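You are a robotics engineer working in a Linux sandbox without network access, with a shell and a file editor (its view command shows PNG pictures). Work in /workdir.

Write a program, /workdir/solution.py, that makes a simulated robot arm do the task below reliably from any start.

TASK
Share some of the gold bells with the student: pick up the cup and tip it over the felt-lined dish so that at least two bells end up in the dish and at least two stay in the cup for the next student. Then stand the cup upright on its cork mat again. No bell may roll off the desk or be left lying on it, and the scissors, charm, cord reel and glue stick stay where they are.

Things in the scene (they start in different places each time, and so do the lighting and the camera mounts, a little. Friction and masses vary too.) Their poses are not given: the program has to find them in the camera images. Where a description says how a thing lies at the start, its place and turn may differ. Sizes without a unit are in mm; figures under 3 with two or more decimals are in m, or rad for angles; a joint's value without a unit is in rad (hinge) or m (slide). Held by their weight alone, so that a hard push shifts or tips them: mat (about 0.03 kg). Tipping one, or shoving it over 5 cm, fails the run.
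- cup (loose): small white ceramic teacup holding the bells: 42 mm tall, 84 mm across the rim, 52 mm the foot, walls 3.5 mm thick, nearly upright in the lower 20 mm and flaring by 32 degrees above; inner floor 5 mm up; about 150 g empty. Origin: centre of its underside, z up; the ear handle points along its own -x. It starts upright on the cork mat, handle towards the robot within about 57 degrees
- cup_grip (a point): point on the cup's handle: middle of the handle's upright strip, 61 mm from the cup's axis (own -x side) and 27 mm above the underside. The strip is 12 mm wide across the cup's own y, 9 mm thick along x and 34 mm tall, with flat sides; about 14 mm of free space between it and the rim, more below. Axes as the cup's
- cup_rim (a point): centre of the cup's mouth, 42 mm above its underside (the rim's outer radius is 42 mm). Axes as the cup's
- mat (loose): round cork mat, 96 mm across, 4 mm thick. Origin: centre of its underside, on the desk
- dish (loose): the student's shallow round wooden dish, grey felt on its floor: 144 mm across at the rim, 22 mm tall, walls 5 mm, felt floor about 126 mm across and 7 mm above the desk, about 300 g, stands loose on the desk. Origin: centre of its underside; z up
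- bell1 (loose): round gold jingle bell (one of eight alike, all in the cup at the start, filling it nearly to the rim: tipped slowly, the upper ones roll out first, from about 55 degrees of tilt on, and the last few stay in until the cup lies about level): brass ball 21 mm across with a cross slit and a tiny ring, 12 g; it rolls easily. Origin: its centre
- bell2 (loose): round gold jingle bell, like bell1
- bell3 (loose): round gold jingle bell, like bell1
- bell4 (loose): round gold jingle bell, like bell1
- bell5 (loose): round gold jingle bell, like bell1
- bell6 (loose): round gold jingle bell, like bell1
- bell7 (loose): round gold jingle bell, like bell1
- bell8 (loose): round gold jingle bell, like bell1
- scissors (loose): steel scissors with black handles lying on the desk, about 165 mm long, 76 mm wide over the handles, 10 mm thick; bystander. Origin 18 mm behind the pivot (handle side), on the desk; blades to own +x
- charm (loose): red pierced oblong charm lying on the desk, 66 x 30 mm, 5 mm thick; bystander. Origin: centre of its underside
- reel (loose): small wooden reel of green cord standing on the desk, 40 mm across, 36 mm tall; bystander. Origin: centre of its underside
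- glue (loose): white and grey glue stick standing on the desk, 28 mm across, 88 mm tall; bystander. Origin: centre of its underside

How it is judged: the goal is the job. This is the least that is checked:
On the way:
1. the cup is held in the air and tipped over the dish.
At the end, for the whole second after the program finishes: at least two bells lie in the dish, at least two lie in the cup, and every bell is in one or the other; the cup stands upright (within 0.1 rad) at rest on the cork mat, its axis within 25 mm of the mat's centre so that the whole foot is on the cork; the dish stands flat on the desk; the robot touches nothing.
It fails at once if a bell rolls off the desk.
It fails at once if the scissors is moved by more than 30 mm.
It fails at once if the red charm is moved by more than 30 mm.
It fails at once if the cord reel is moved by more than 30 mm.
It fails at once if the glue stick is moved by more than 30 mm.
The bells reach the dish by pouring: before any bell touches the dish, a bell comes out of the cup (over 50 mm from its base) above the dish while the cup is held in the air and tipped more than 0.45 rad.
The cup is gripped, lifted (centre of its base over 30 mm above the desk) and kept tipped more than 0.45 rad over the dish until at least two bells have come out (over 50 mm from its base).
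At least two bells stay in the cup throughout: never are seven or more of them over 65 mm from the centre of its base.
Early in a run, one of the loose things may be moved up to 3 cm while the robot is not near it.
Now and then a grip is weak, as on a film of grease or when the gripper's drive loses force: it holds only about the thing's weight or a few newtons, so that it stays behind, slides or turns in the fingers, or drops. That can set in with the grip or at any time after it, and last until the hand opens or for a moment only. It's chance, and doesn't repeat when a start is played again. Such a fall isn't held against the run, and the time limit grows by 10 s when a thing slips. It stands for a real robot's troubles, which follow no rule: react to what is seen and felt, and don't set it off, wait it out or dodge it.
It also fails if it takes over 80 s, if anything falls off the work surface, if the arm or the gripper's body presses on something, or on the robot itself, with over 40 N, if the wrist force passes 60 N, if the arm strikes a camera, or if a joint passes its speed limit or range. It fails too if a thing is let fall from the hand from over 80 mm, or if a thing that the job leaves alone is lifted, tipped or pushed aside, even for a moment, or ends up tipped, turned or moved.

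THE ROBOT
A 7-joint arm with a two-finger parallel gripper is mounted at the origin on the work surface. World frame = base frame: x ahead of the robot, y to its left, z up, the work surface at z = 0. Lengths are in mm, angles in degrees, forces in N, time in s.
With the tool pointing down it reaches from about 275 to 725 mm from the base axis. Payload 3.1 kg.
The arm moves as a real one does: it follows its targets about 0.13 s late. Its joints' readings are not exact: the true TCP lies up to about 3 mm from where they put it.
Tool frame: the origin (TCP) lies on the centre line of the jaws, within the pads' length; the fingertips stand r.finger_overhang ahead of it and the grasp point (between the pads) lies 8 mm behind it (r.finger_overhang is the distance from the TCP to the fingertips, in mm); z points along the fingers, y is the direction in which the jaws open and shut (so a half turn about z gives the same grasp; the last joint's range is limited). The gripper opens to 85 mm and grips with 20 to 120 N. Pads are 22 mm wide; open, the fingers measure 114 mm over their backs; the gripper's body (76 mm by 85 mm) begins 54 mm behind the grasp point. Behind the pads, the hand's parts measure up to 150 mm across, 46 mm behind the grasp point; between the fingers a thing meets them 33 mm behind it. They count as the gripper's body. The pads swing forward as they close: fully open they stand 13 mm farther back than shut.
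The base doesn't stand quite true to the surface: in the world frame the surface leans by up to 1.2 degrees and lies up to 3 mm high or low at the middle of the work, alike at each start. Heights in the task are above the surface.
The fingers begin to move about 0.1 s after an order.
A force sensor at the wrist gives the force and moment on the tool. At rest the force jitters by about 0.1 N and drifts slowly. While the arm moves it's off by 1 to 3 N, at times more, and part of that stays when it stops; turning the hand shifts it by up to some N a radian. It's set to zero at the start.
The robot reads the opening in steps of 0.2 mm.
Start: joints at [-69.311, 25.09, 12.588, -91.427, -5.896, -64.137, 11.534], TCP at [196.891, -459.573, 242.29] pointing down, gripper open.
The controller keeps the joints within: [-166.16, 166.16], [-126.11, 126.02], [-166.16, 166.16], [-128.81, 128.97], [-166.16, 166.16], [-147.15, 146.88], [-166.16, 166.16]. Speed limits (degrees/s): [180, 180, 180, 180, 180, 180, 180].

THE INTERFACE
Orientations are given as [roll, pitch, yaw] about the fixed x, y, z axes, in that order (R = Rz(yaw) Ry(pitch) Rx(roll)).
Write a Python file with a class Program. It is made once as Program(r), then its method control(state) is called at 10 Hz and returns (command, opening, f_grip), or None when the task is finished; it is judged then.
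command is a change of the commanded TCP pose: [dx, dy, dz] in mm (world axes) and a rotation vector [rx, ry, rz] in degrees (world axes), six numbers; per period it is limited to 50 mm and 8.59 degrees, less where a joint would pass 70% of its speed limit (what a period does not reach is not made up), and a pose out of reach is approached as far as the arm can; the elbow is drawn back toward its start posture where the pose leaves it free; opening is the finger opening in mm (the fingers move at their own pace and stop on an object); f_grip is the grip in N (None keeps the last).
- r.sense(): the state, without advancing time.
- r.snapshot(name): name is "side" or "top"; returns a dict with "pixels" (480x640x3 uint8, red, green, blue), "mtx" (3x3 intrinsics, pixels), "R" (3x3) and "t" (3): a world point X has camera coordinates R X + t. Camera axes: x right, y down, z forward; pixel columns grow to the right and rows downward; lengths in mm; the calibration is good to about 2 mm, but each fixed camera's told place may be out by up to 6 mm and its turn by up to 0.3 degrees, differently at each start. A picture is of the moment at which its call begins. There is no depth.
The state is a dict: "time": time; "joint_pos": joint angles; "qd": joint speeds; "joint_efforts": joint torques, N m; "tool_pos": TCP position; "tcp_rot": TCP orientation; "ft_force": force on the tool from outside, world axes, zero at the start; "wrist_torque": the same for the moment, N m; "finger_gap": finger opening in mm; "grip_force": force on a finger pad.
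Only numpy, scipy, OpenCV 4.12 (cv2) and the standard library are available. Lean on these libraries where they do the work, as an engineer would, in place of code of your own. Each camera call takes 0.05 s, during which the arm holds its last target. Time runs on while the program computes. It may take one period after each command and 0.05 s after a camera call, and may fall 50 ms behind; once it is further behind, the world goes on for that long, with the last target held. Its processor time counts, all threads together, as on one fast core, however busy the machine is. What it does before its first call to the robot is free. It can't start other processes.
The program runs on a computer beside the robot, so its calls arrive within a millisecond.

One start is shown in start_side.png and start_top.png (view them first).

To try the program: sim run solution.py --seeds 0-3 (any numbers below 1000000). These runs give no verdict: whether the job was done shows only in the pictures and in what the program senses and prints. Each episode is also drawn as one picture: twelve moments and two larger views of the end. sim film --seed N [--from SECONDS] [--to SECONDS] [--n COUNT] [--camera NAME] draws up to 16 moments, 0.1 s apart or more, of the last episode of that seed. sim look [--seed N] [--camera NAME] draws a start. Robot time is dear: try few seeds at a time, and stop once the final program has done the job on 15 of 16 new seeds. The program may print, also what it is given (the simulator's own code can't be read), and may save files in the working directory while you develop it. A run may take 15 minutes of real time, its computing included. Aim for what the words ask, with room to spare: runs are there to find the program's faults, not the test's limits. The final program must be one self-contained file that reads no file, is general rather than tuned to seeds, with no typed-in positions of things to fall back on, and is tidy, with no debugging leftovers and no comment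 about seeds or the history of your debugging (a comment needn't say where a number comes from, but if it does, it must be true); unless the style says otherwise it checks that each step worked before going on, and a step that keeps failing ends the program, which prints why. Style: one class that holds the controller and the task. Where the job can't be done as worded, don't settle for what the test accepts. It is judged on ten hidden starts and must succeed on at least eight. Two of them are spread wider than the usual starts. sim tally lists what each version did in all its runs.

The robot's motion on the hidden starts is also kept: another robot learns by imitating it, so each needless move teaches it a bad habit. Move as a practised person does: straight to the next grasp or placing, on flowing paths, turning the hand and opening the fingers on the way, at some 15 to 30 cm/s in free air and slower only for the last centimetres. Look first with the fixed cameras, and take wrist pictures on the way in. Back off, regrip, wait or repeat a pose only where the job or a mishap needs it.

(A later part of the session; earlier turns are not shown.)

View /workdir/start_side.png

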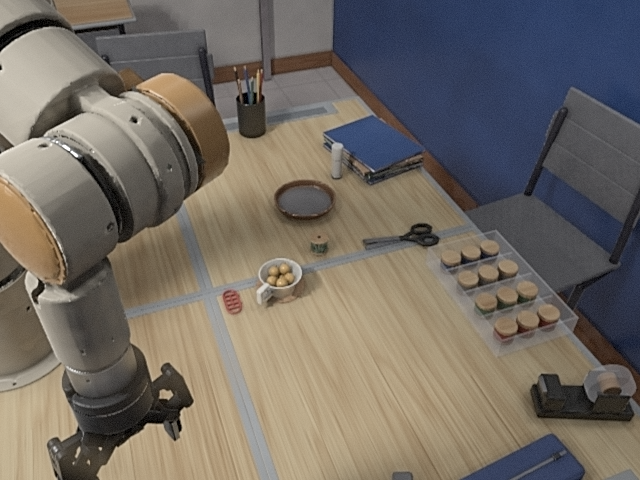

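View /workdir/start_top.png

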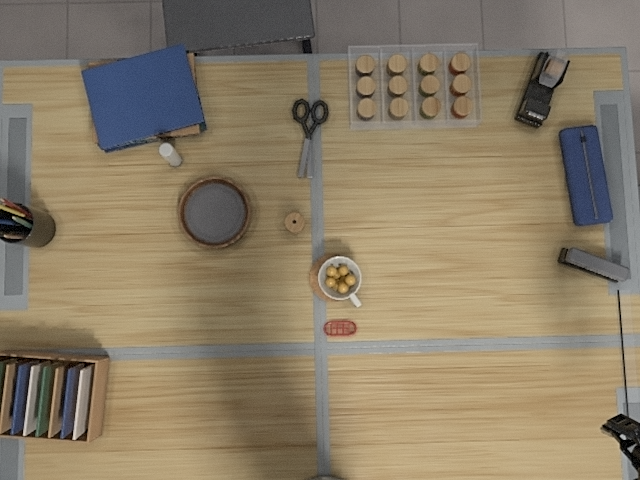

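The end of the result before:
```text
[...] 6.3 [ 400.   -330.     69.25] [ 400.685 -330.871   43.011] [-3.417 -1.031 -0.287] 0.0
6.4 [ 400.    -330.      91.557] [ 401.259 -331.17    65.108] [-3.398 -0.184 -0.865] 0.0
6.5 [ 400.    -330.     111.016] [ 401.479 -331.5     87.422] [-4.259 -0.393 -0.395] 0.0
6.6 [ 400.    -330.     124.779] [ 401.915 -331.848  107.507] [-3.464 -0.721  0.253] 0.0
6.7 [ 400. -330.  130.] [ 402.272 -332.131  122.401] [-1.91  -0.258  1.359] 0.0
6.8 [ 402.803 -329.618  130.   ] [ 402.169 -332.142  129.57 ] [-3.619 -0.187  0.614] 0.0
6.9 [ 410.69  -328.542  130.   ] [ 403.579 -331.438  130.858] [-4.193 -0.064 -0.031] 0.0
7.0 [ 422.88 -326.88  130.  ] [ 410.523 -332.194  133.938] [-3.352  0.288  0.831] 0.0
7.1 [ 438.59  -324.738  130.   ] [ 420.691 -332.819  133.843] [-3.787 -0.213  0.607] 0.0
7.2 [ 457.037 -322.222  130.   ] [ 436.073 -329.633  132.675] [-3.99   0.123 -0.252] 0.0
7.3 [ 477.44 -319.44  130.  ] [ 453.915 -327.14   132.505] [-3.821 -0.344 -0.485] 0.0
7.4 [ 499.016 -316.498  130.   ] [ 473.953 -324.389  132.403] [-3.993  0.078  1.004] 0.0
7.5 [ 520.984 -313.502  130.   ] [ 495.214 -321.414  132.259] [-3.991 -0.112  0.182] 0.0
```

```bash
cd /workdir; cat > kin.py <<'E'
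import numpy as np
from scipy.spatial.transform import Rotation as Ro
AX=np.array([[0,0,1],[0,1,0],[0,0,1],[0,-1,0],[0,0,1],[0,-1,0],[0,0,1.]])
OFF=np.array([[0,119.4,365.96],[0,0,416.69],[0,-99.33,0],[0,0,326.78],[0,-74.02,0],[0,0,349.3],[0,0,0]])
Q0=np.radians([-69.311,25.09,12.588,-91.427,-5.896,-64.137,11.534])
def rot(i,a):
    c,s=np.cos(a),np.sin(a)
    if i%2==0: return np.array([[c,-s,0],[s,c,0],[0,0,1]])
    s*=AX[i,1]; return np.array([[c,0,s],[0,1,0],[-s,0,c]])
def fk(q):
    R=np.eye(3);p=np.zeros(3);Z=[];O=[]
    for i in range(7):
        Z.append(R@AX[i]);O.append(p);R=R@rot(i,q[i]);p=p+R@OFF[i]
    Z=np.array(Z);O=np.array(O)
    return p,R@np.diag([-1,-1,1]),np.vstack([np.cross(Z,p-O).T/1000,Z.T]),O
def ik(q,p,R,k,n=3):
    for it in range(n):
        P,Rm,J,_=fk(q);D=R@Rm.T
        e=np.r_[(p-P)/1000,0.5*np.array([D[2,1]-D[1,2],D[0,2]-D[2,0],D[1,0]-D[0,1]])]
        Ji=J.T@np.linalg.inv(J@J.T+1e-5*np.eye(6))
        q=q+Ji@e+((np.eye(7)-Ji@J)@(Q0-q)*k if it==0 else 0)
    return q
if __name__=='__main__':
    import pickle
    np.set_printoptions(precision=1,suppress=True,linewidth=170)
    log,pics=pickle.load(open('data/probe.pkl','rb'))
    print(fk(Q0)[0], fk(np.radians(log[300][0]['joint_pos']))[0],log[300][0]['tool_pos'])
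    for k in(0,.02,.05,.1,.2,.4,.8):
        q=Q0;E=[]
        for i in range(1,len(log)-90):
            q=ik(q,log[i][1]+[.6,-2.9,1.9],log[i][2],k);E.append(np.abs(np.degrees(q)-log[i+1][0]['joint_pos']).max())
        print(k,np.mean(E),np.max(E),np.array(E[::30]))
E
python3 kin.py
```

```text
[ 196.9 -459.6  242.3] [521.1 129.  122.5] [521.1 129.  122.5]
0 16.229767760420913 42.603294502174876 [ 0.6  4.2  7.4  8.8 10.4 15.4 20.8 17.  19.  20.6 24.8 26.4 28.9 42.6 11.9  3.9 11.1]
0.02 13.008283610436045 32.88450428566006 [ 0.6  3.6  5.6  6.7  7.3 12.6 17.3 13.7 14.7 16.9 19.7 22.9 24.  30.9  4.6  1.6 14.9]
0.05 12.935617131122655 31.867103797972277 [ 0.6  3.1  4.4  6.1  6.5 12.9 17.4 13.2 14.5 16.7 19.3 23.2 22.7 25.6  5.1  5.3 17. ]
0.1 12.795917067333857 31.633742403401538 [ 0.6  2.4  3.8  5.8  6.3 13.2 18.  12.6 14.8 16.2 19.7 22.8 21.4 19.7  9.4  8.1 12.9]
0.2 12.674429253695529 31.117748350888174 [ 0.6  1.7  3.7  5.4  6.3 12.7 19.2 12.2 15.5 15.3 21.  21.4 20.7 13.7 16.5  8.4  8.5]
0.4 12.691469868893515 31.77702155331141 [ 0.6  1.1  3.7  5.   6.4 11.5 20.5 12.2 15.9 14.9 22.8 20.2 20.5 11.2 21.7  8.5  5.7]
0.8 12.748079839391016 32.64921013147519 [ 0.6  0.9  3.9  4.9  6.6 10.8 20.8 12.1 16.2 14.8 23.8 19.9 20.5 10.9 23.1  8.8  3.6]
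```

```bash
cd /workdir; cat > ik2.py <<'E'
from kin import *
import pickle
np.set_printoptions(precision=2,suppress=True,linewidth=170)
log,pics=pickle.load(open('data/probe.pkl','rb'))
Q=np.radians([l[0]['joint_pos'] for l in log])
N=[]
for q in Q:
    n=np.linalg.svd(fk(q)[2])[2][-1]
    if N and n@N[-1]<0:n=-n
    N.append(n)
N=np.array(N)
v=np.einsum('ij,ij->i',N[:-1]+N[1:],np.diff(Q,axis=0))/2
for i in range(0,len(Q)-1,8): print(i,np.degrees(Q[i]).round(),N[i],np.degrees([v[i],N[i]@(Q0-Q[i])]))
A=(N*(Q0-Q))[:-1];x=np.linalg.lstsq(A[:500],v[:500],rcond=None)[0];print(x*100,np.std(v[:500]),np.std((A@x-v)[:500]))
E
python3 ik2.py
```

```text
0 [-69.  25.  13. -92.  -6. -64.  12.] [-0.5  -0.19  0.69 -0.28 -0.28  0.03  0.28] [-0.   -0.11]
8 [-63.  26.  14. -96.  -7. -59.  13.] [-0.5  -0.18  0.68 -0.28 -0.3   0.03  0.3 ] [-0.16  0.26]
16 [-49.  32.  17. -99. -11. -51.  17.] [-0.46 -0.15  0.64 -0.29 -0.38  0.02  0.36] [-0.29  1.25]
24 [-44.  37.  15. -99. -13. -46.  17.] [-0.42 -0.14  0.59 -0.29 -0.45  0.02  0.41] [-0.3   2.44]
32 [ -42.   46.   12. -100.  -15.  -36.   19.] [-0.34 -0.12  0.47 -0.27 -0.57  0.03  0.49] [-0.35  0.78]
40 [-41.  47.  11. -99. -14. -35.  18.] [-0.33 -0.13  0.47 -0.27 -0.58  0.04  0.49] [-0.23  2.58]
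48 [-40.  47.  10. -99. -13. -35.  17.] [-0.33 -0.13  0.46 -0.27 -0.59  0.04  0.5 ] [-0.17  3.73]
56 [-40.  48.   9. -98. -12. -34.  16.] [-0.32 -0.13  0.45 -0.27 -0.59  0.05  0.5 ] [-0.14  4.55]
64 [-40.  40.  10. -97. -10. -43.  14.] [-0.39 -0.15  0.56 -0.28 -0.5   0.04  0.43] [-0.01  9.38]
72 [-39.  39.  14. -88. -11. -54.  15.] [-0.41 -0.15  0.62 -0.3  -0.44  0.02  0.37] [-0.04 10.48]
80 [-34.  53.  26. -60. -22. -71.  16.] [-0.35 -0.13  0.64 -0.35 -0.48  0.    0.31] [-0.11  9.18]
88 [-33.  60.  25. -59. -24. -66.  16.] [-0.33 -0.12  0.61 -0.34 -0.54 -0.01  0.33] [-0.1   8.26]
96 [-32.  62.  24. -59. -24. -63.  16.] [-0.32 -0.12  0.59 -0.34 -0.56 -0.01  0.33] [-0.13  8.22]
104 [-32.  63.  24. -59. -24. -62.  16.] [-0.32 -0.12  0.59 -0.34 -0.56 -0.    0.34] [-0.07  8.87]
112 [-32.  63.  24. -59. -24. -62.  16.] [-0.31 -0.12  0.58 -0.34 -0.56 -0.    0.34] [-0.05  9.2 ]
120 [-32.  63.  23. -59. -23. -63.  16.] [-0.31 -0.12  0.59 -0.34 -0.56  0.    0.33] [-0.02  9.93]
128 [-32.  53.  25. -59. -21. -72.  14.] [-0.34 -0.13  0.64 -0.35 -0.49  0.01  0.31] [ 0.05 12.  ]
136 [-21.  35.  17. -96. -13. -51.   8.] [-0.44 -0.14  0.62 -0.29 -0.42  0.01  0.38] [-0.32 16.77]
144 [ -13.   33.   13. -107.  -11.  -41.    7.] [-0.43 -0.15  0.58 -0.28 -0.44  0.03  0.42] [-0.37 19.8 ]
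152 [ -10.   43.    9. -108.  -13.  -30.    8.] [-0.33 -0.12  0.43 -0.26 -0.59  0.05  0.53] [-0.45 15.07]
160 [  -9.   44.    8. -107.  -11.  -30.    6.] [-0.32 -0.13  0.42 -0.26 -0.6   0.05  0.53] [-0.28 16.95]
168 [  -8.   45.    7. -106.  -10.  -29.    5.] [-0.3  -0.13  0.41 -0.26 -0.6   0.06  0.54] [-0.22 18.08]
176 [  -9.   37.    8. -105.   -8.  -39.    3.] [-0.39 -0.16  0.54 -0.27 -0.5   0.05  0.45] [-0.04 26.12]
184 [-11.  37.  12. -92.  -9. -51.   4.] [-0.42 -0.16  0.61 -0.29 -0.44  0.03  0.38] [ 0.02 27.63]
192 [-13.  49.  20. -68. -16. -65.   7.] [-0.36 -0.14  0.63 -0.33 -0.48  0.01  0.33] [ 0.15 23.59]
200 [-13.  57.  18. -71. -19. -55.   8.] [-0.33 -0.13  0.56 -0.32 -0.56  0.01  0.38] [ 0.01 20.32]
208 [-13.  57.  18. -71. -19. -54.   8.] [-0.33 -0.13  0.56 -0.31 -0.56  0.01  0.38] [ 0.01 20.08]
216 [-13.  58.  18. -71. -19. -54.   8.] [-0.33 -0.13  0.56 -0.31 -0.57  0.01  0.38] [-0.01 19.79]
224 [-13.  59.  18. -71. -19. -53.   9.] [-0.33 -0.13  0.55 -0.31 -0.57  0.01  0.39] [ 0.01 19.6 ]
232 [-13.  54.  19. -71. -18. -58.   8.] [-0.34 -0.13  0.59 -0.32 -0.53  0.01  0.36] [ 0.03 21.19]
240 [-11.  46.  19. -74. -15. -62.   8.] [-0.38 -0.14  0.63 -0.32 -0.47  0.01  0.35] [-0.   23.21]
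248 [  5.  38.  16. -91. -12. -52.  16.] [-0.42 -0.15  0.62 -0.29 -0.43  0.02  0.38] [-0.16 26.82]
256 [ 11.  40.  13. -95. -12. -45.  20.] [-0.4  -0.14  0.57 -0.29 -0.49  0.03  0.42] [-0.15 25.41]
264 [ 12.  47.  11. -96. -14. -38.  21.] [-0.34 -0.13  0.49 -0.28 -0.57  0.03  0.48] [-0.17 20.41]
272 [ 13.  48.  10. -96. -13. -37.  20.] [-0.33 -0.13  0.48 -0.28 -0.58  0.04  0.48] [-0.12 20.96]
280 [ 13.  49.  10. -95. -13. -37.  20.] [-0.33 -0.13  0.47 -0.27 -0.58  0.04  0.49] [-0.1  21.12]
288 [ 13.  49.   9. -95. -12. -36.  20.] [-0.32 -0.13  0.46 -0.27 -0.59  0.04  0.49] [-0.08 21.14]
296 [ 14.  46.  10. -95. -11. -40.  19.] [-0.35 -0.14  0.5  -0.28 -0.56  0.04  0.46] [-0.  24.9]
304 [ 13.  37.  12. -94.  -9. -51.  17.] [-0.42 -0.16  0.61 -0.29 -0.44  0.03  0.38] [-0.06 32.4 ]
312 [  26.   33.   14. -100.  -10.  -47.   19.] [-0.44 -0.16  0.61 -0.28 -0.42  0.02  0.39] [-0.23 35.37]
320 [  31.   37.   12. -102.  -12.  -42.   20.] [-0.4  -0.15  0.56 -0.28 -0.48  0.03  0.44] [-0.23 32.68]
328 [  33.   45.   10. -103.  -13.  -33.   20.] [-0.33 -0.13  0.46 -0.27 -0.58  0.04  0.5 ] [-0.31 25.4 ]
336 [  34.   46.    9. -102.  -12.  -33.   20.] [-0.32 -0.13  0.45 -0.27 -0.59  0.05  0.51] [-0.19 26.08]
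344 [  34.   47.    8. -101.  -11.  -32.   19.] [-0.32 -0.13  0.44 -0.27 -0.6   0.05  0.51] [-0.15 26.3 ]
352 [  35.   47.    7. -101.  -10.  -32.   19.] [-0.31 -0.13  0.43 -0.26 -0.6   0.06  0.52] [-0.12 26.3 ]
360 [  35.   48.    7. -101.  -10.  -31.   18.] [-0.3  -0.13  0.42 -0.26 -0.61  0.06  0.52] [-0.12 26.39]
368 [ 34.  35.   9. -98.  -7. -47.  16.] [-0.42 -0.17  0.6  -0.28 -0.44  0.04  0.39] [ 0.12 42.29]
376 [  30.   32.    2. -105.   -7.  -31.   15.] [-0.37 -0.17  0.5  -0.27 -0.54  0.06  0.47] [ 0.07 34.8 ]
384 [  24.   33.   -3. -109.   -5.  -13.   12.] [-0.2  -0.1   0.26 -0.22 -0.67  0.12  0.61] [-0.3  13.46]
392 [  29.   35.   -8. -107.   -3.  -13.   16.] [-0.18 -0.11  0.25 -0.22 -0.68  0.12  0.61] [-0.06 13.2 ]
400 [ 51.  51. -30. -91.   3. -28.  58.] [-0.15 -0.22  0.35 -0.21 -0.68  0.1   0.54] [ 1.16 16.55]
408 [ 50.  59. -30. -75.  -0. -50.  92.] [-0.17 -0.29  0.5  -0.23 -0.64  0.05  0.43] [ 1.81 23.79]
416 [ 45.  54. -22. -78.  -7. -52.  96.] [-0.23 -0.27  0.52 -0.24 -0.61  0.02  0.42] [ 1.5  18.77]
424 [ 12.  45.   5. -71.   5. -67.  74.] [-0.35 -0.21  0.65 -0.3  -0.47  0.1   0.32] [ 1.11 29.38]
432 [-13.  56.  28. -54.  15. -91.  66.] [-0.35 -0.13  0.68 -0.34 -0.44  0.16  0.25] [ 0.83 25.36]
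440 [-16.  57.  34. -55.  13. -92.  67.] [-0.36 -0.1   0.68 -0.35 -0.43  0.16  0.26] [ 0.64 18.38]
448 [-14.  46.  31. -68.   3. -80.  51.] [-0.4  -0.1   0.68 -0.33 -0.39  0.11  0.3 ] [ 0.1  12.54]
456 [ -6.  29.  18. -99.  -8. -42.  30.] [-0.45 -0.14  0.62 -0.29 -0.41  0.05  0.38] [-0.39 14.96]
464 [   5.   27.    2. -115.  -17.  -13.   22.] [-0.25 -0.1   0.29 -0.22 -0.65  0.09  0.6 ] [-0.9  -1.21]
472 [  -1.   26.    7. -115.   -9.  -14.   13.] [-0.27 -0.1   0.32 -0.24 -0.63  0.1   0.59] [-0.65  5.77]
480 [ -56.   29.   46. -111.   26.  -32.  -30.] [-0.42 -0.03  0.63 -0.26 -0.37  0.21  0.41] [-1.19  2.14]
488 [-68.  47.  48. -95.  31. -54. -38.] [-0.4   0.04  0.64 -0.26 -0.4   0.26  0.36] [-0.6   5.98]
496 [-67.  47.  45. -94.  33. -55. -39.] [-0.41  0.02  0.65 -0.26 -0.4   0.27  0.34] [-0.44  9.37]
504 [ -50.   30.   34. -104.   28.  -38.  -36.] [-0.44 -0.07  0.65 -0.27 -0.36  0.21  0.36] [-0.53 15.39]
512 [  20.   39.  -23. -108.   -8.  -10.   10.] [-0.11 -0.1   0.16 -0.19 -0.7   0.11  0.64] [0.32 7.46]
520 [  52.   80.  -53. -102.   -4.  -10.   29.] [-0.02 -0.1   0.09 -0.16 -0.72  0.11  0.65] [ 0.29 -3.6 ]
528 [  55.   86.  -56. -101.   -7.  -12.   34.] [-0.02 -0.12  0.11 -0.16 -0.72  0.09  0.65] [ 0.58 -4.78]
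536 [  48.   73.  -52. -113.  -12.    7.   19.] [ 0.01  0.09 -0.11 -0.13 -0.66  0.21  0.7 ] [ -2.41 -39.28]
544 [ -15.   29.   -4. -127.  -65.    6.    2.] [ 0.24  0.14 -0.45  0.07 -0.59  0.27  0.55] [  8.08 -67.05]
552 [ -31.   38.  -12. -106. -130.   40.   41.] [ 0.45  0.18 -0.6   0.1   0.48  0.24 -0.33] [ 1.02 12.24]
560 [ -29.   41.  -17. -102. -129.   45.   40.] [ 0.43  0.2  -0.6   0.1   0.48  0.25 -0.32] [0.76 3.83]
568 [   3.   49.  -42.  -95. -140.   37.   62.] [ 0.26  0.25 -0.45 -0.03  0.66  0.13 -0.47] [ 2.17 49.42]
576 [  29.   82.  -76.  -82. -140.   46.   82.] [ 0.06  0.3  -0.39 -0.12  0.7   0.1  -0.49] [ 1.54 60.31]
[0.08 4.39 5.54 5.73 5.23 5.18 0.38] 0.00807974701570911 0.0012142482524279297
```

```bash
cd /workdir; sed -i 's/@(Q0-q)\*k/@((Q0-q)*[0,1,1,1,1,1,0])*k/' kin.py; python3 kin.py | sed -n 4p; cat > search.py <<'E'
from kin import *
import sys
np.set_printoptions(precision=0,suppress=True,linewidth=170)
def ori(yaw,inc): return Ro.from_euler('z',yaw,degrees=True)*Ro.from_euler('y',-inc,degrees=True)*Ro.from_euler('x',180,degrees=True)
def seg(q,p0,R0,p1,R1,n,Q):
    w=(R1*R0.inv()).as_rotvec()
    for u in np.linspace(0,1,n+1)[1:]:
        q=ik(q,p0+u*(p1-p0),(Ro.from_rotvec(u*w)*R0).as_matrix(),.05,2);Q.append(q)
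    return q
def trial(cup,hrel,dish,al,phi,drel):
    az=np.degrees(np.arctan2(cup[1],cup[0]));h=az+hrel
    P0,R0,_,_=fk(Q0);Q=[Q0]
    g=np.array([-56,0,22.]);Rc=Ro.from_euler('z',h,degrees=True);G=ori(0,al)
    pg=np.r_[cup,4]+Rc.apply(g)
    q=seg(Q0,P0,Ro.from_matrix(R0),pg,Rc*G,30,Q);n0=len(Q)
    d=np.degrees(np.arctan2(dish[1],dish[0]))+drel
    def pose(t):
        R=Ro.from_euler('ZYZ',[d,t,-phi],degrees=True)
        lip=np.array([42*np.cos(np.radians(phi)),42*np.sin(np.radians(phi)),42])
        return np.r_[dish,30+max(0,(60-t)*.7)]-20*np.array([np.cos(np.radians(d)),np.sin(np.radians(d)),0])+R.apply(g-lip),R*G
    q=seg(q,pg,Rc*G,*pose(25),22,Q)
    q=seg(q,*pose(25),*pose(75),35,Q);qe=q;err=np.linalg.norm(fk(q)[0]-pose(75)[0])
    q=seg(q,*pose(75),*pose(25),12,Q)
    q=seg(q,*pose(25),pg,Rc*G,22,Q)
    Q=np.degrees(Q)
    return np.linalg.norm(np.diff(Q[n0:],axis=0),axis=1).sum(),Q[:,5].max(),Q[:,3].max(),Q[:,3].min(),Q[:,1].max(),np.abs(Q[:,6]).max(),np.abs(np.diff(Q,axis=0)).max(),err
cases=[((440,-250),(420,200)),((620,-250),(660,200)),((440,130),(660,-250)),((620,220),(410,-200)),((440,-120),(640,350))]
def f(a):
    r=np.array([trial(np.array(c),h,np.array(d),*a) for c,d in cases for h in(-55,55)])
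    return a,r.mean(0)[0],r[:,1].max(),r[:,2].max(),r[:,3].min(),r[:,4].max(),r[:,5].max(),r[:,6].max(),r[:,7].max()
if __name__=='__main__':
  from multiprocessing import Pool
  A=[(al,s*phi,s*d) for al in(0,12,22) for phi in(0,45,70) for s in(1,-1) for d in(50,75,100)]
  for r in Pool(4).map(f,A): print(r[0],np.array(r[1:]))
E
OMP_NUM_THREADS=1 python3 search.py
```

```text
0.05 0.853597110577713 2.982994704645659 [0.6 0.6 1.1 0.8 1.3 0.6 0.9 0.7 0.4 0.6 0.8 0.6 0.9 0.8 1.7 0.6 2.4]
(0, 0, 50) [18347.  3380.  3820. -3515.  2243.  3988.  6105.  1092.]
(0, 0, 75) [3459. 1677. 2243. -725. 1303. 1389. 1598.  490.]
(0, 0, 100) [ 448.   11.  -14. -136.  103.  320.   32.    0.]
(0, 0, -50) [17984.  3675.  5340. -6470.  2817.  2324.  7004.  1284.]
(0, 0, -75) [ 9537.  1008.  1353. -1739.  1215.  4790.  7187.  1391.]
(0, 0, -100) [ 407.   68.  -37. -132.   83.  278.   17.    0.]
(0, 45, 50) [16937.  2336.  4561. -4142.  1956.  7542. 10084.   949.]
(0, 45, 75) [ 7252.  1485.  1123. -4228.  2145.  4953.  4792.   817.]
(0, 45, 100) [ 346.  -13.  -45. -132.   90.   80.    7.    0.]
(0, -45, -50) [14973.  1991.  3472. -6615.  2120.  7209.  7032.  1020.]
(0, -45, -75) [1790. 1916. 1005. -868.  196. 1733. 1501. 1138.]
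(0, -45, -100) [ 339.  -22.  -51. -132.   80.   80.    7.    0.]
(0, 70, 50) [ 7714.  2065.  3103. -1194.  1342.  2013.  3043.  1361.]
(0, 70, 75) [ 2968.   976.   747. -2477.   999.  1500.  2174.  1705.]
(0, 70, 100) [ 339.   -8.  -47. -132.   92.   80.    6.    0.]
(0, -70, -50) [18233.  2907.  5580. -5002.  1570.  8505.  6222.  1389.]
(0, -70, -75) [ 648.  -22.  113. -132.  141.  163.  161.  302.]
(0, -70, -100) [ 333.  -18.  -54. -132.   81.   80.    7.    0.]
(12, 0, 50) [14295.  1132.  2399. -1772.  3377.  3746.  4182.  1222.]
(12, 0, 75) [ 9558.   908.  2734.  -505.   964. 11090.  6892.  1533.]
(12, 0, 100) [ 441.  -10.  -15. -138.   89.  313.   12.    0.]
(12, 0, -50) [13683.   539.  4561. -4798.  2762.  4732.  4545.  1016.]
(12, 0, -75) [ 1963.   523.   232. -1443.   682.  1785.  1649.  1048.]
(12, 0, -100) [ 444.  -10.  -25. -138.   74.  288.   12.    0.]
(12, 45, 50) [ 9800.  2673.  4193. -2233.   506.  9233.  7222.  1214.]
(12, 45, 75) [ 404.   -1.   93. -138.  102.   92.   21.    7.]
(12, 45, 100) [ 389.    1.  -65. -138.   96.   92.    9.    0.]
(12, -45, -50) [ 6419.  1533.  3564. -1445.   618.  2424.  3898.  1562.]
(12, -45, -75) [ 382.  -10.  -25. -138.   84.   92.    9.    0.]
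(12, -45, -100) [ 399.   -8.  -64. -138.   69.   93.   11.    0.]
(12, 70, 50) [ 5561.  1302.   545. -4189.  1200.  3018.  4208.   968.]
(12, 70, 75) [ 412.   11.  -16. -138.   98.   92.   45.    2.]
(12, 70, 100) [ 384.   14.  -67. -138.  105.   92.    7.    0.]
(12, -70, -50) [6185. 2283. 4943. -928. 2168. 2904. 3255. 1009.]
(12, -70, -75) [ 383.   -1.  -30. -148.   85.   92.    9.    0.]
(12, -70, -100) [ 393.   13.  -72. -153.   84.   92.   12.    0.]
(22, 0, 50) [ 6888.  1666.   620. -2155.  2792.  2264.  4615.   639.]
(22, 0, 75) [1579.    3.  503. -848.  577. 1051. 1354.  383.]
(22, 0, 100) [ 487.    3.   -3. -141.   83.  307.   21.    0.]
(22, 0, -50) [ 5937.  1110.  1049. -1941.   705.  2079.  3840.  1360.]
(22, 0, -75) [ 607.    9.  105. -141.  113.  157.   76.   29.]
(22, 0, -100) [ 512.   11.   20. -142.   92.  290.   43.    0.]
(22, 45, 50) [ 2099.   629.   294. -1366.  1530.  3684.  2798.  1319.]
(22, 45, 75) [ 407.   12.  -44. -141.   83.  102.    9.    0.]
(22, 45, 100) [ 460.   23.  -69. -141.   98.  102.   11.    0.]
(22, -45, -50) [ 612.    6.   99. -156.  121.  170.   81.  112.]
(22, -45, -75) [ 423.    5.  -49. -152.   72.  102.   15.    0.]
(22, -45, -100) [ 480.   19.  -63. -156.   63.  106.   14.    0.]
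(22, 70, 50) [2169. 2033.  737. -672.  495.  939.  925. 1262.]
(22, 70, 75) [ 418.   30.  -46. -142.   92.  102.   16.    0.]
(22, 70, 100) [ 450.   35.  -70. -141.  115.  102.    9.    0.]
(22, -70, -50) [ 1057.    91.   130. -1608.   144.   501.  1339.   441.]
(22, -70, -75) [ 422.   63.  -54. -154.   77.  110.   14.    0.]
(22, -70, -100) [ 465.   40.  -73. -159.   74.  104.   14.    0.]
```

```bash
cd /workdir; cat > ft.py <<'E'
from kin import *
import pickle
np.set_printoptions(precision=3,suppress=True,linewidth=190)
log,pics=pickle.load(open('data/probe.pkl','rb'))
R=Ro.from_euler('xyz',[l[0]['tcp_rot'] for l in log],degrees=True)
F=R.inv().apply([l[0]['ft_force'] for l in log]);T=R.inv().apply([l[0]['wrist_torque'] for l in log]);g=R.inv().apply([0,0,-1.])
ok=np.array([l[0]['tool_pos'][2]>19 for l in log]);ok[:10]=0
for A,n in((np.c_[F,np.ones(len(F))],'F'),(np.c_[F,g,np.ones(len(F))],'F,g')):
    x=np.linalg.lstsq(A[ok],T[ok],rcond=None)[0];res=T-A@x;print(n,x.T,res[ok].std(0))
A=np.c_[g,np.ones(len(F))];x=np.linalg.lstsq(A[ok],F[ok],rcond=None)[0];print(x.T,(F-A@x)[ok].std(0))
for i in list(range(0,60,3))+list(range(380,len(F),3)): print(i,F[i],T[i],res[i],log[i][0]['joint_efforts'][4:])
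E
python3 ft.py
```

```text
F [[-0.022 -0.031  0.09  -0.099]
 [ 0.048 -0.042  0.009  0.083]
 [ 0.009  0.003 -0.002 -0.001]] [0.142 0.229 0.007]
F,g [[-0.002 -0.028 -0.007  0.009 -0.923 -0.02   0.004]
 [ 0.032 -0.001 -0.     0.929  0.019 -0.006 -0.011]
 [ 0.009  0.002 -0.002 -0.007  0.004 -0.002  0.001]] [0.018 0.018 0.006]
[[ 1.232  4.348  0.211 -5.858]
 [-1.066  0.577  5.542 -3.602]
 [ 0.16  -5.152  0.821 -0.964]] [2.519 1.087 1.096]
0 [0. 0. 0.] [0.    0.003 0.003] [0.017 0.014 0.004] [-1.835 -0.158  0.02 ]
3 [ 0.158  0.715 -0.601] [-0.031  0.031 -0.003] [ 0.002  0.043 -0.006] [-5.96   3.207  0.575]
6 [-0.487  1.424 -0.061] [-0.037 -0.029  0.004] [0.018 0.01  0.005] [-5.566  3.505  0.621]
9 [-0.589  1.801  0.311] [-0.036 -0.035 -0.009] [ 0.032  0.005 -0.007] [-5.562  3.42   0.621]
12 [-1.395  0.12   0.531] [-0.051 -0.055 -0.006] [-0.031  0.01   0.007] [-5.522  3.29   0.592]
15 [-1.926  0.828  0.187] [-0.041 -0.052 -0.016] [-0.005  0.031 -0.   ] [-5.353  3.166  0.597]
18 [-2.507  1.724  0.467] [-0.043 -0.06  -0.016] [0.018 0.04  0.004] [-5.176  3.109  0.591]
21 [-2.221  1.781 -0.363] [-0.05  -0.085 -0.023] [ 0.01   0.01  -0.008] [-4.808  3.58   0.134]
24 [-2.36   1.98   0.372] [-0.079 -0.11  -0.019] [-0.009 -0.005 -0.002] [-5.356  3.911  0.608]
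27 [-2.708  1.534  1.09 ] [-0.066 -0.094 -0.015] [-0.004  0.018  0.008] [-4.924  3.159  0.613]
30 [-1.796  2.472  0.494] [-0.051 -0.079 -0.013] [ 0.034  0.002 -0.002] [-3.467  2.762  0.283]
33 [-1.88   1.992  0.036] [-0.071 -0.078 -0.016] [-0.005  0.005 -0.003] [ 2.345  3.096 -0.585]
36 [-2.594  2.125  0.373] [-0.066 -0.1   -0.016] [0.006 0.006 0.004] [ 2.424  3.238 -0.591]
39 [-1.995  2.254  0.431] [-0.079 -0.086 -0.011] [-0.001  0.002  0.002] [ 2.416  3.244 -0.601]
42 [-2.246  1.932 -0.105] [-0.066 -0.103 -0.021] [-0.002 -0.008 -0.005] [ 2.448  3.228 -0.61 ]
45 [-2.103  1.884  0.104] [-0.068 -0.085 -0.005] [-0.003  0.006  0.01 ] [ 2.471  3.236 -0.598]
48 [-2.239  1.997  0.291] [-0.071 -0.093 -0.022] [-0.003  0.003 -0.006] [ 2.439  3.208 -0.58 ]
51 [-2.366  2.196  0.323] [-0.067 -0.094 -0.025] [ 0.007  0.006 -0.008] [ 2.46   3.244 -0.583]
54 [-2.572  1.96   0.331] [-0.071 -0.094 -0.01 ] [-0.004  0.012  0.01 ] [ 2.462  3.257 -0.579]
57 [-2.374  2.156  0.085] [-0.065 -0.095 -0.013] [0.007 0.005 0.003] [ 2.464  3.211 -0.599]
380 [-8.51   1.853 -0.394] [-0.059 -0.597 -0.057] [-0.019  0.03   0.011] [ 2.39   4.412 -0.588]
383 [-7.123  2.624 -1.416] [-0.084 -0.621 -0.051] [-0.02   0.018  0.   ] [ 2.238  3.99  -0.637]
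386 [-7.704  1.565 -1.033] [-0.049 -0.645 -0.052] [-0.014  0.014  0.008] [ 2.332  4.613 -0.602]
389 [-7.032  1.705 -1.132] [-0.049 -0.631 -0.055] [-0.009  0.008 -0.001] [2.691 2.296 0.111]
392 [-6.375  2.323 -0.844] [-0.066 -0.631 -0.049] [-0.003 -0.01  -0.002] [ 2.794 -2.199  0.813]
395 [-5.587  2.599 -0.776] [-0.08  -0.604 -0.036] [-0.007 -0.01   0.003] [ 2.574 -2.77   0.852]
398 [-3.762  2.996  0.568] [-0.092 -0.569 -0.025] [ 0.007 -0.033 -0.   ] [ 1.862 -3.136  0.863]
401 [-3.004  2.693  0.943] [-0.078 -0.517 -0.023] [ 0.017 -0.006 -0.004] [ 1.314 -3.269  0.836]
404 [-2.537  1.51   1.095] [-0.042 -0.55  -0.013] [ 0.024 -0.057  0.006] [-6.28  -3.223  0.754]
407 [-0.836  0.948  2.194] [-0.045 -0.454 -0.005] [ 0.017 -0.013  0.002] [-6.576 -2.872  0.641]
410 [-0.604  0.018  2.086] [ 0.01  -0.45  -0.021] [ 0.043 -0.015 -0.015] [-6.366 -3.492  0.582]
413 [-0.615  0.505  2.026] [-0.041 -0.429 -0.005] [0.005 0.006 0.   ] [-6.397 -2.706  0.614]
416 [-1.289  0.803  1.896] [-0.052 -0.437 -0.004] [-0.001 -0.009  0.006] [-5.527 -3.692 -0.649]
419 [-0.614  0.461  1.362] [-0.053 -0.286 -0.004] [-0.021 -0.005  0.001] [ 2.418 -3.801 -0.739]
422 [-0.573  0.384 -0.198] [-0.029 -0.071 -0.001] [-0.013 -0.005  0.003] [ 2.747 -4.123 -0.767]
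425 [ 0.048  0.726 -2.874] [ 0.007  0.175 -0.002] [ 0.017 -0.025 -0.007] [ 2.96  -4.297 -0.64 ]
428 [-0.856  0.508 -1.771] [ 0.001  0.377 -0.011] [ 0.004 -0.015 -0.004] [ 3.19  -4.185 -0.567]
431 [-1.94   0.717 -2.706] [ 0.013  0.518 -0.01 ] [0.008 0.01  0.005] [ 3.668 -4.017 -0.481]
434 [-2.133  0.351 -3.023] [ 0.007  0.586 -0.02 ] [-0.008  0.022 -0.002] [ 0.628 -3.863  0.591]
437 [-2.143  0.451 -2.797] [ 0.007  0.558 -0.012] [-0.004 -0.012  0.006] [-3.022  1.766  0.576]
440 [-2.373  0.536 -2.593] [ 0.015  0.578 -0.012] [0.006 0.018 0.008] [-3.521  2.552 -0.81 ]
443 [-1.988  1.233 -3.275] [-0.045  0.524 -0.013] [ 0.002 -0.001 -0.   ] [-3.653  2.924 -0.693]
446 [-2.032  2.045 -2.577] [-0.105  0.402 -0.015] [ 0.03  -0.015 -0.003] [-4.031  3.365 -0.747]
449 [-2.71   1.778 -2.737] [-0.174  0.22  -0.015] [ 0.002 -0.012  0.002] [-4.551  3.837 -0.737]
452 [-3.919  2.899 -0.781] [-0.218  0.001 -0.022] [0.021 0.013 0.006] [-5.162  4.259 -0.727]
455 [-4.417  1.433 -0.235] [-0.195 -0.23  -0.028] [-0.018  0.003  0.007] [-5.742  4.613 -0.64 ]
458 [-5.984  1.961 -0.632] [-0.15  -0.437 -0.038] [-0.016  0.017  0.007] [-5.742  4.702 -0.635]
461 [-6.361  2.221 -0.027] [-0.112 -0.581 -0.038] [-0.018 -0.003  0.011] [-4.679  4.259 -0.622]
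464 [-5.876  2.501 -0.626] [-0.085 -0.613 -0.048] [-0.014 -0.005 -0.006] [ 3.445  3.98  -0.582]
467 [-5.932  2.635 -0.345] [-0.079 -0.599 -0.045] [-0.004  0.005 -0.002] [ 2.439  3.143 -0.607]
470 [-6.147  1.879 -0.841] [-0.044 -0.617 -0.042] [ 0.011 -0.008  0.004] [ 3.655 -1.887 -0.708]
473 [-5.852  2.216 -1.19 ] [-0.13  -0.605 -0.035] [ 0.014 -0.009  0.006] [ 5.396 -2.377 -0.904]
476 [-5.223  3.212 -1.674] [-0.284 -0.565 -0.036] [ 0.036 -0.005 -0.004] [ 4.291 -3.316 -0.889]
479 [-4.625  2.065 -2.872] [-0.443 -0.513 -0.032] [ 0.01  -0.005 -0.006] [ 2.824 -3.569 -0.707]
482 [-5.127  0.201 -3.297] [-0.567 -0.452 -0.031] [-0.011  0.021  0.003] [ 3.912 -3.988 -0.585]
485 [-3.883  0.426 -4.932] [-0.662 -0.381 -0.022] [ 0.005  0.001 -0.003] [ 4.872 -4.095 -0.574]
488 [-3.601 -0.098 -4.629] [-0.706 -0.353 -0.023] [ 0.005 -0.01  -0.005] [ 5.383 -3.813 -0.604]
491 [-3.687 -0.349 -4.324] [-0.725 -0.348 -0.018] [-0.012 -0.006  0.002] [ 5.444 -4.352 -0.619]
494 [-3.816 -0.525 -4.978] [-0.694 -0.34  -0.016] [0.01  0.005 0.005] [ 5.515 -4.085 -0.565]
497 [-4.166 -0.275 -4.736] [-0.697 -0.358 -0.03 ] [-0.012  0.016 -0.006] [ 4.958  2.729 -0.598]
500 [-4.715  1.046 -3.806] [-0.638 -0.414 -0.023] [0.007 0.022 0.004] [-2.984  3.232 -0.302]
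503 [-4.712  1.648 -3.641] [-0.519 -0.485 -0.024] [-0.006  0.008  0.003] [-4.602  3.92   0.699]
506 [-5.174  2.548 -3.036] [-0.344 -0.553 -0.034] [-0.016  0.001 -0.004] [-7.68   4.65   0.911]
509 [-4.383  2.726 -1.542] [-0.088 -0.534 -0.037] [ 0.004  0.026 -0.011] [-5.218  4.376  0.952]
512 [-6.527  2.988  0.535] [ 0.155 -0.619 -0.052] [ 0.013 -0.004 -0.002] [-2.717  4.137  0.712]
515 [-7.013  2.191  2.198] [ 0.385 -0.612 -0.061] [ 0.003 -0.019 -0.001] [2.947 3.469 0.659]
518 [-7.861  1.834  3.582] [ 0.55  -0.585 -0.07 ] [ 0.002 -0.01   0.002] [ 2.81  -3.45   0.642]
521 [-7.991  1.075  4.046] [ 0.667 -0.536 -0.075] [0.005 0.002 0.002] [-0.387 -3.784  0.611]
524 [-8.841  0.43   4.069] [ 0.711 -0.527 -0.076] [-0.011  0.019  0.009] [-4.034 -3.88   0.569]
527 [-8.257  0.322  4.039] [ 0.707 -0.522 -0.072] [-0.02   0.004  0.009] [-3.926 -3.125  0.59 ]
530 [-8.097  0.541  4.37 ] [ 0.721 -0.501 -0.079] [0.    0.014 0.   ] [-4.01   3.456 -0.622]
533 [-8.251 -0.127  3.753] [ 0.702 -0.512 -0.085] [-0.012 -0.005 -0.004] [-3.633  3.656 -0.787]
536 [-8.949  0.949  2.907] [ 0.632 -0.51  -0.085] [ 0.01  -0.001 -0.002] [-4.464  3.207 -0.872]
539 [-9.974  0.469  1.844] [ 0.538 -0.518 -0.086] [0.009 0.016 0.005] [-7.085  2.258 -0.79 ]
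542 [-9.924  1.486 -0.994] [ 0.327 -0.574 -0.088] [-0.045 -0.009 -0.006] [-6.122 -2.915  1.189]
545 [-10.214   0.244   0.148] [ 0.325 -0.587 -0.095] [-0.015  0.011 -0.005] [-8.03   4.628  1.015]
548 [-9.008 -0.807 -0.923] [ 0.364 -0.544 -0.087] [ 0.04   0.061 -0.008] [3.499 4.343 0.497]
551 [-10.817  -1.246  -0.578] [ 0.234 -0.669 -0.085] [-0.007  0.022  0.011] [-1.053  3.25   0.558]
554 [-9.82  -0.927 -1.306] [ 0.193 -0.67  -0.089] [-0.002  0.005 -0.005] [ 0.978  3.129 -0.706]
557 [-9.97  -1.13  -2.127] [ 0.223 -0.675 -0.093] [ 0.016  0.005 -0.008] [ 5.606  3.875 -0.584]
560 [-11.075  -0.962  -2.33 ] [ 0.211 -0.729 -0.084] [ 0.003 -0.019  0.01 ] [ 2.986 -2.957  0.76 ]
563 [-10.741  -1.529  -0.908] [ 0.241 -0.611 -0.097] [ 0.009 -0.004 -0.001] [-2.838 -3.379  0.759]
566 [-11.223  -1.308   0.397] [ 0.264 -0.425 -0.107] [ 0.014  0.009 -0.003] [-2.2   -3.462  0.762]
569 [-11.235  -2.25    1.064] [ 0.316 -0.175 -0.11 ] [ 0.011  0.018 -0.001] [-1.605  2.638  0.728]
572 [-10.883  -2.59    3.131] [ 0.313  0.068 -0.113] [-0.001  0.018 -0.   ] [-0.924  2.5    0.683]
575 [-10.204  -2.892   3.871] [ 0.299  0.26  -0.113] [-0.014  0.015 -0.003] [3.82  2.173 0.609]
578 [-9.228 -2.968  4.835] [ 0.292  0.375 -0.107] [-0.008  0.014 -0.004] [3.772 1.98  0.549]
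581 [-8.992 -2.389  4.229] [ 0.281  0.365 -0.104] [-0.012 -0.01  -0.005] [ 3.289  2.236 -0.592]
```

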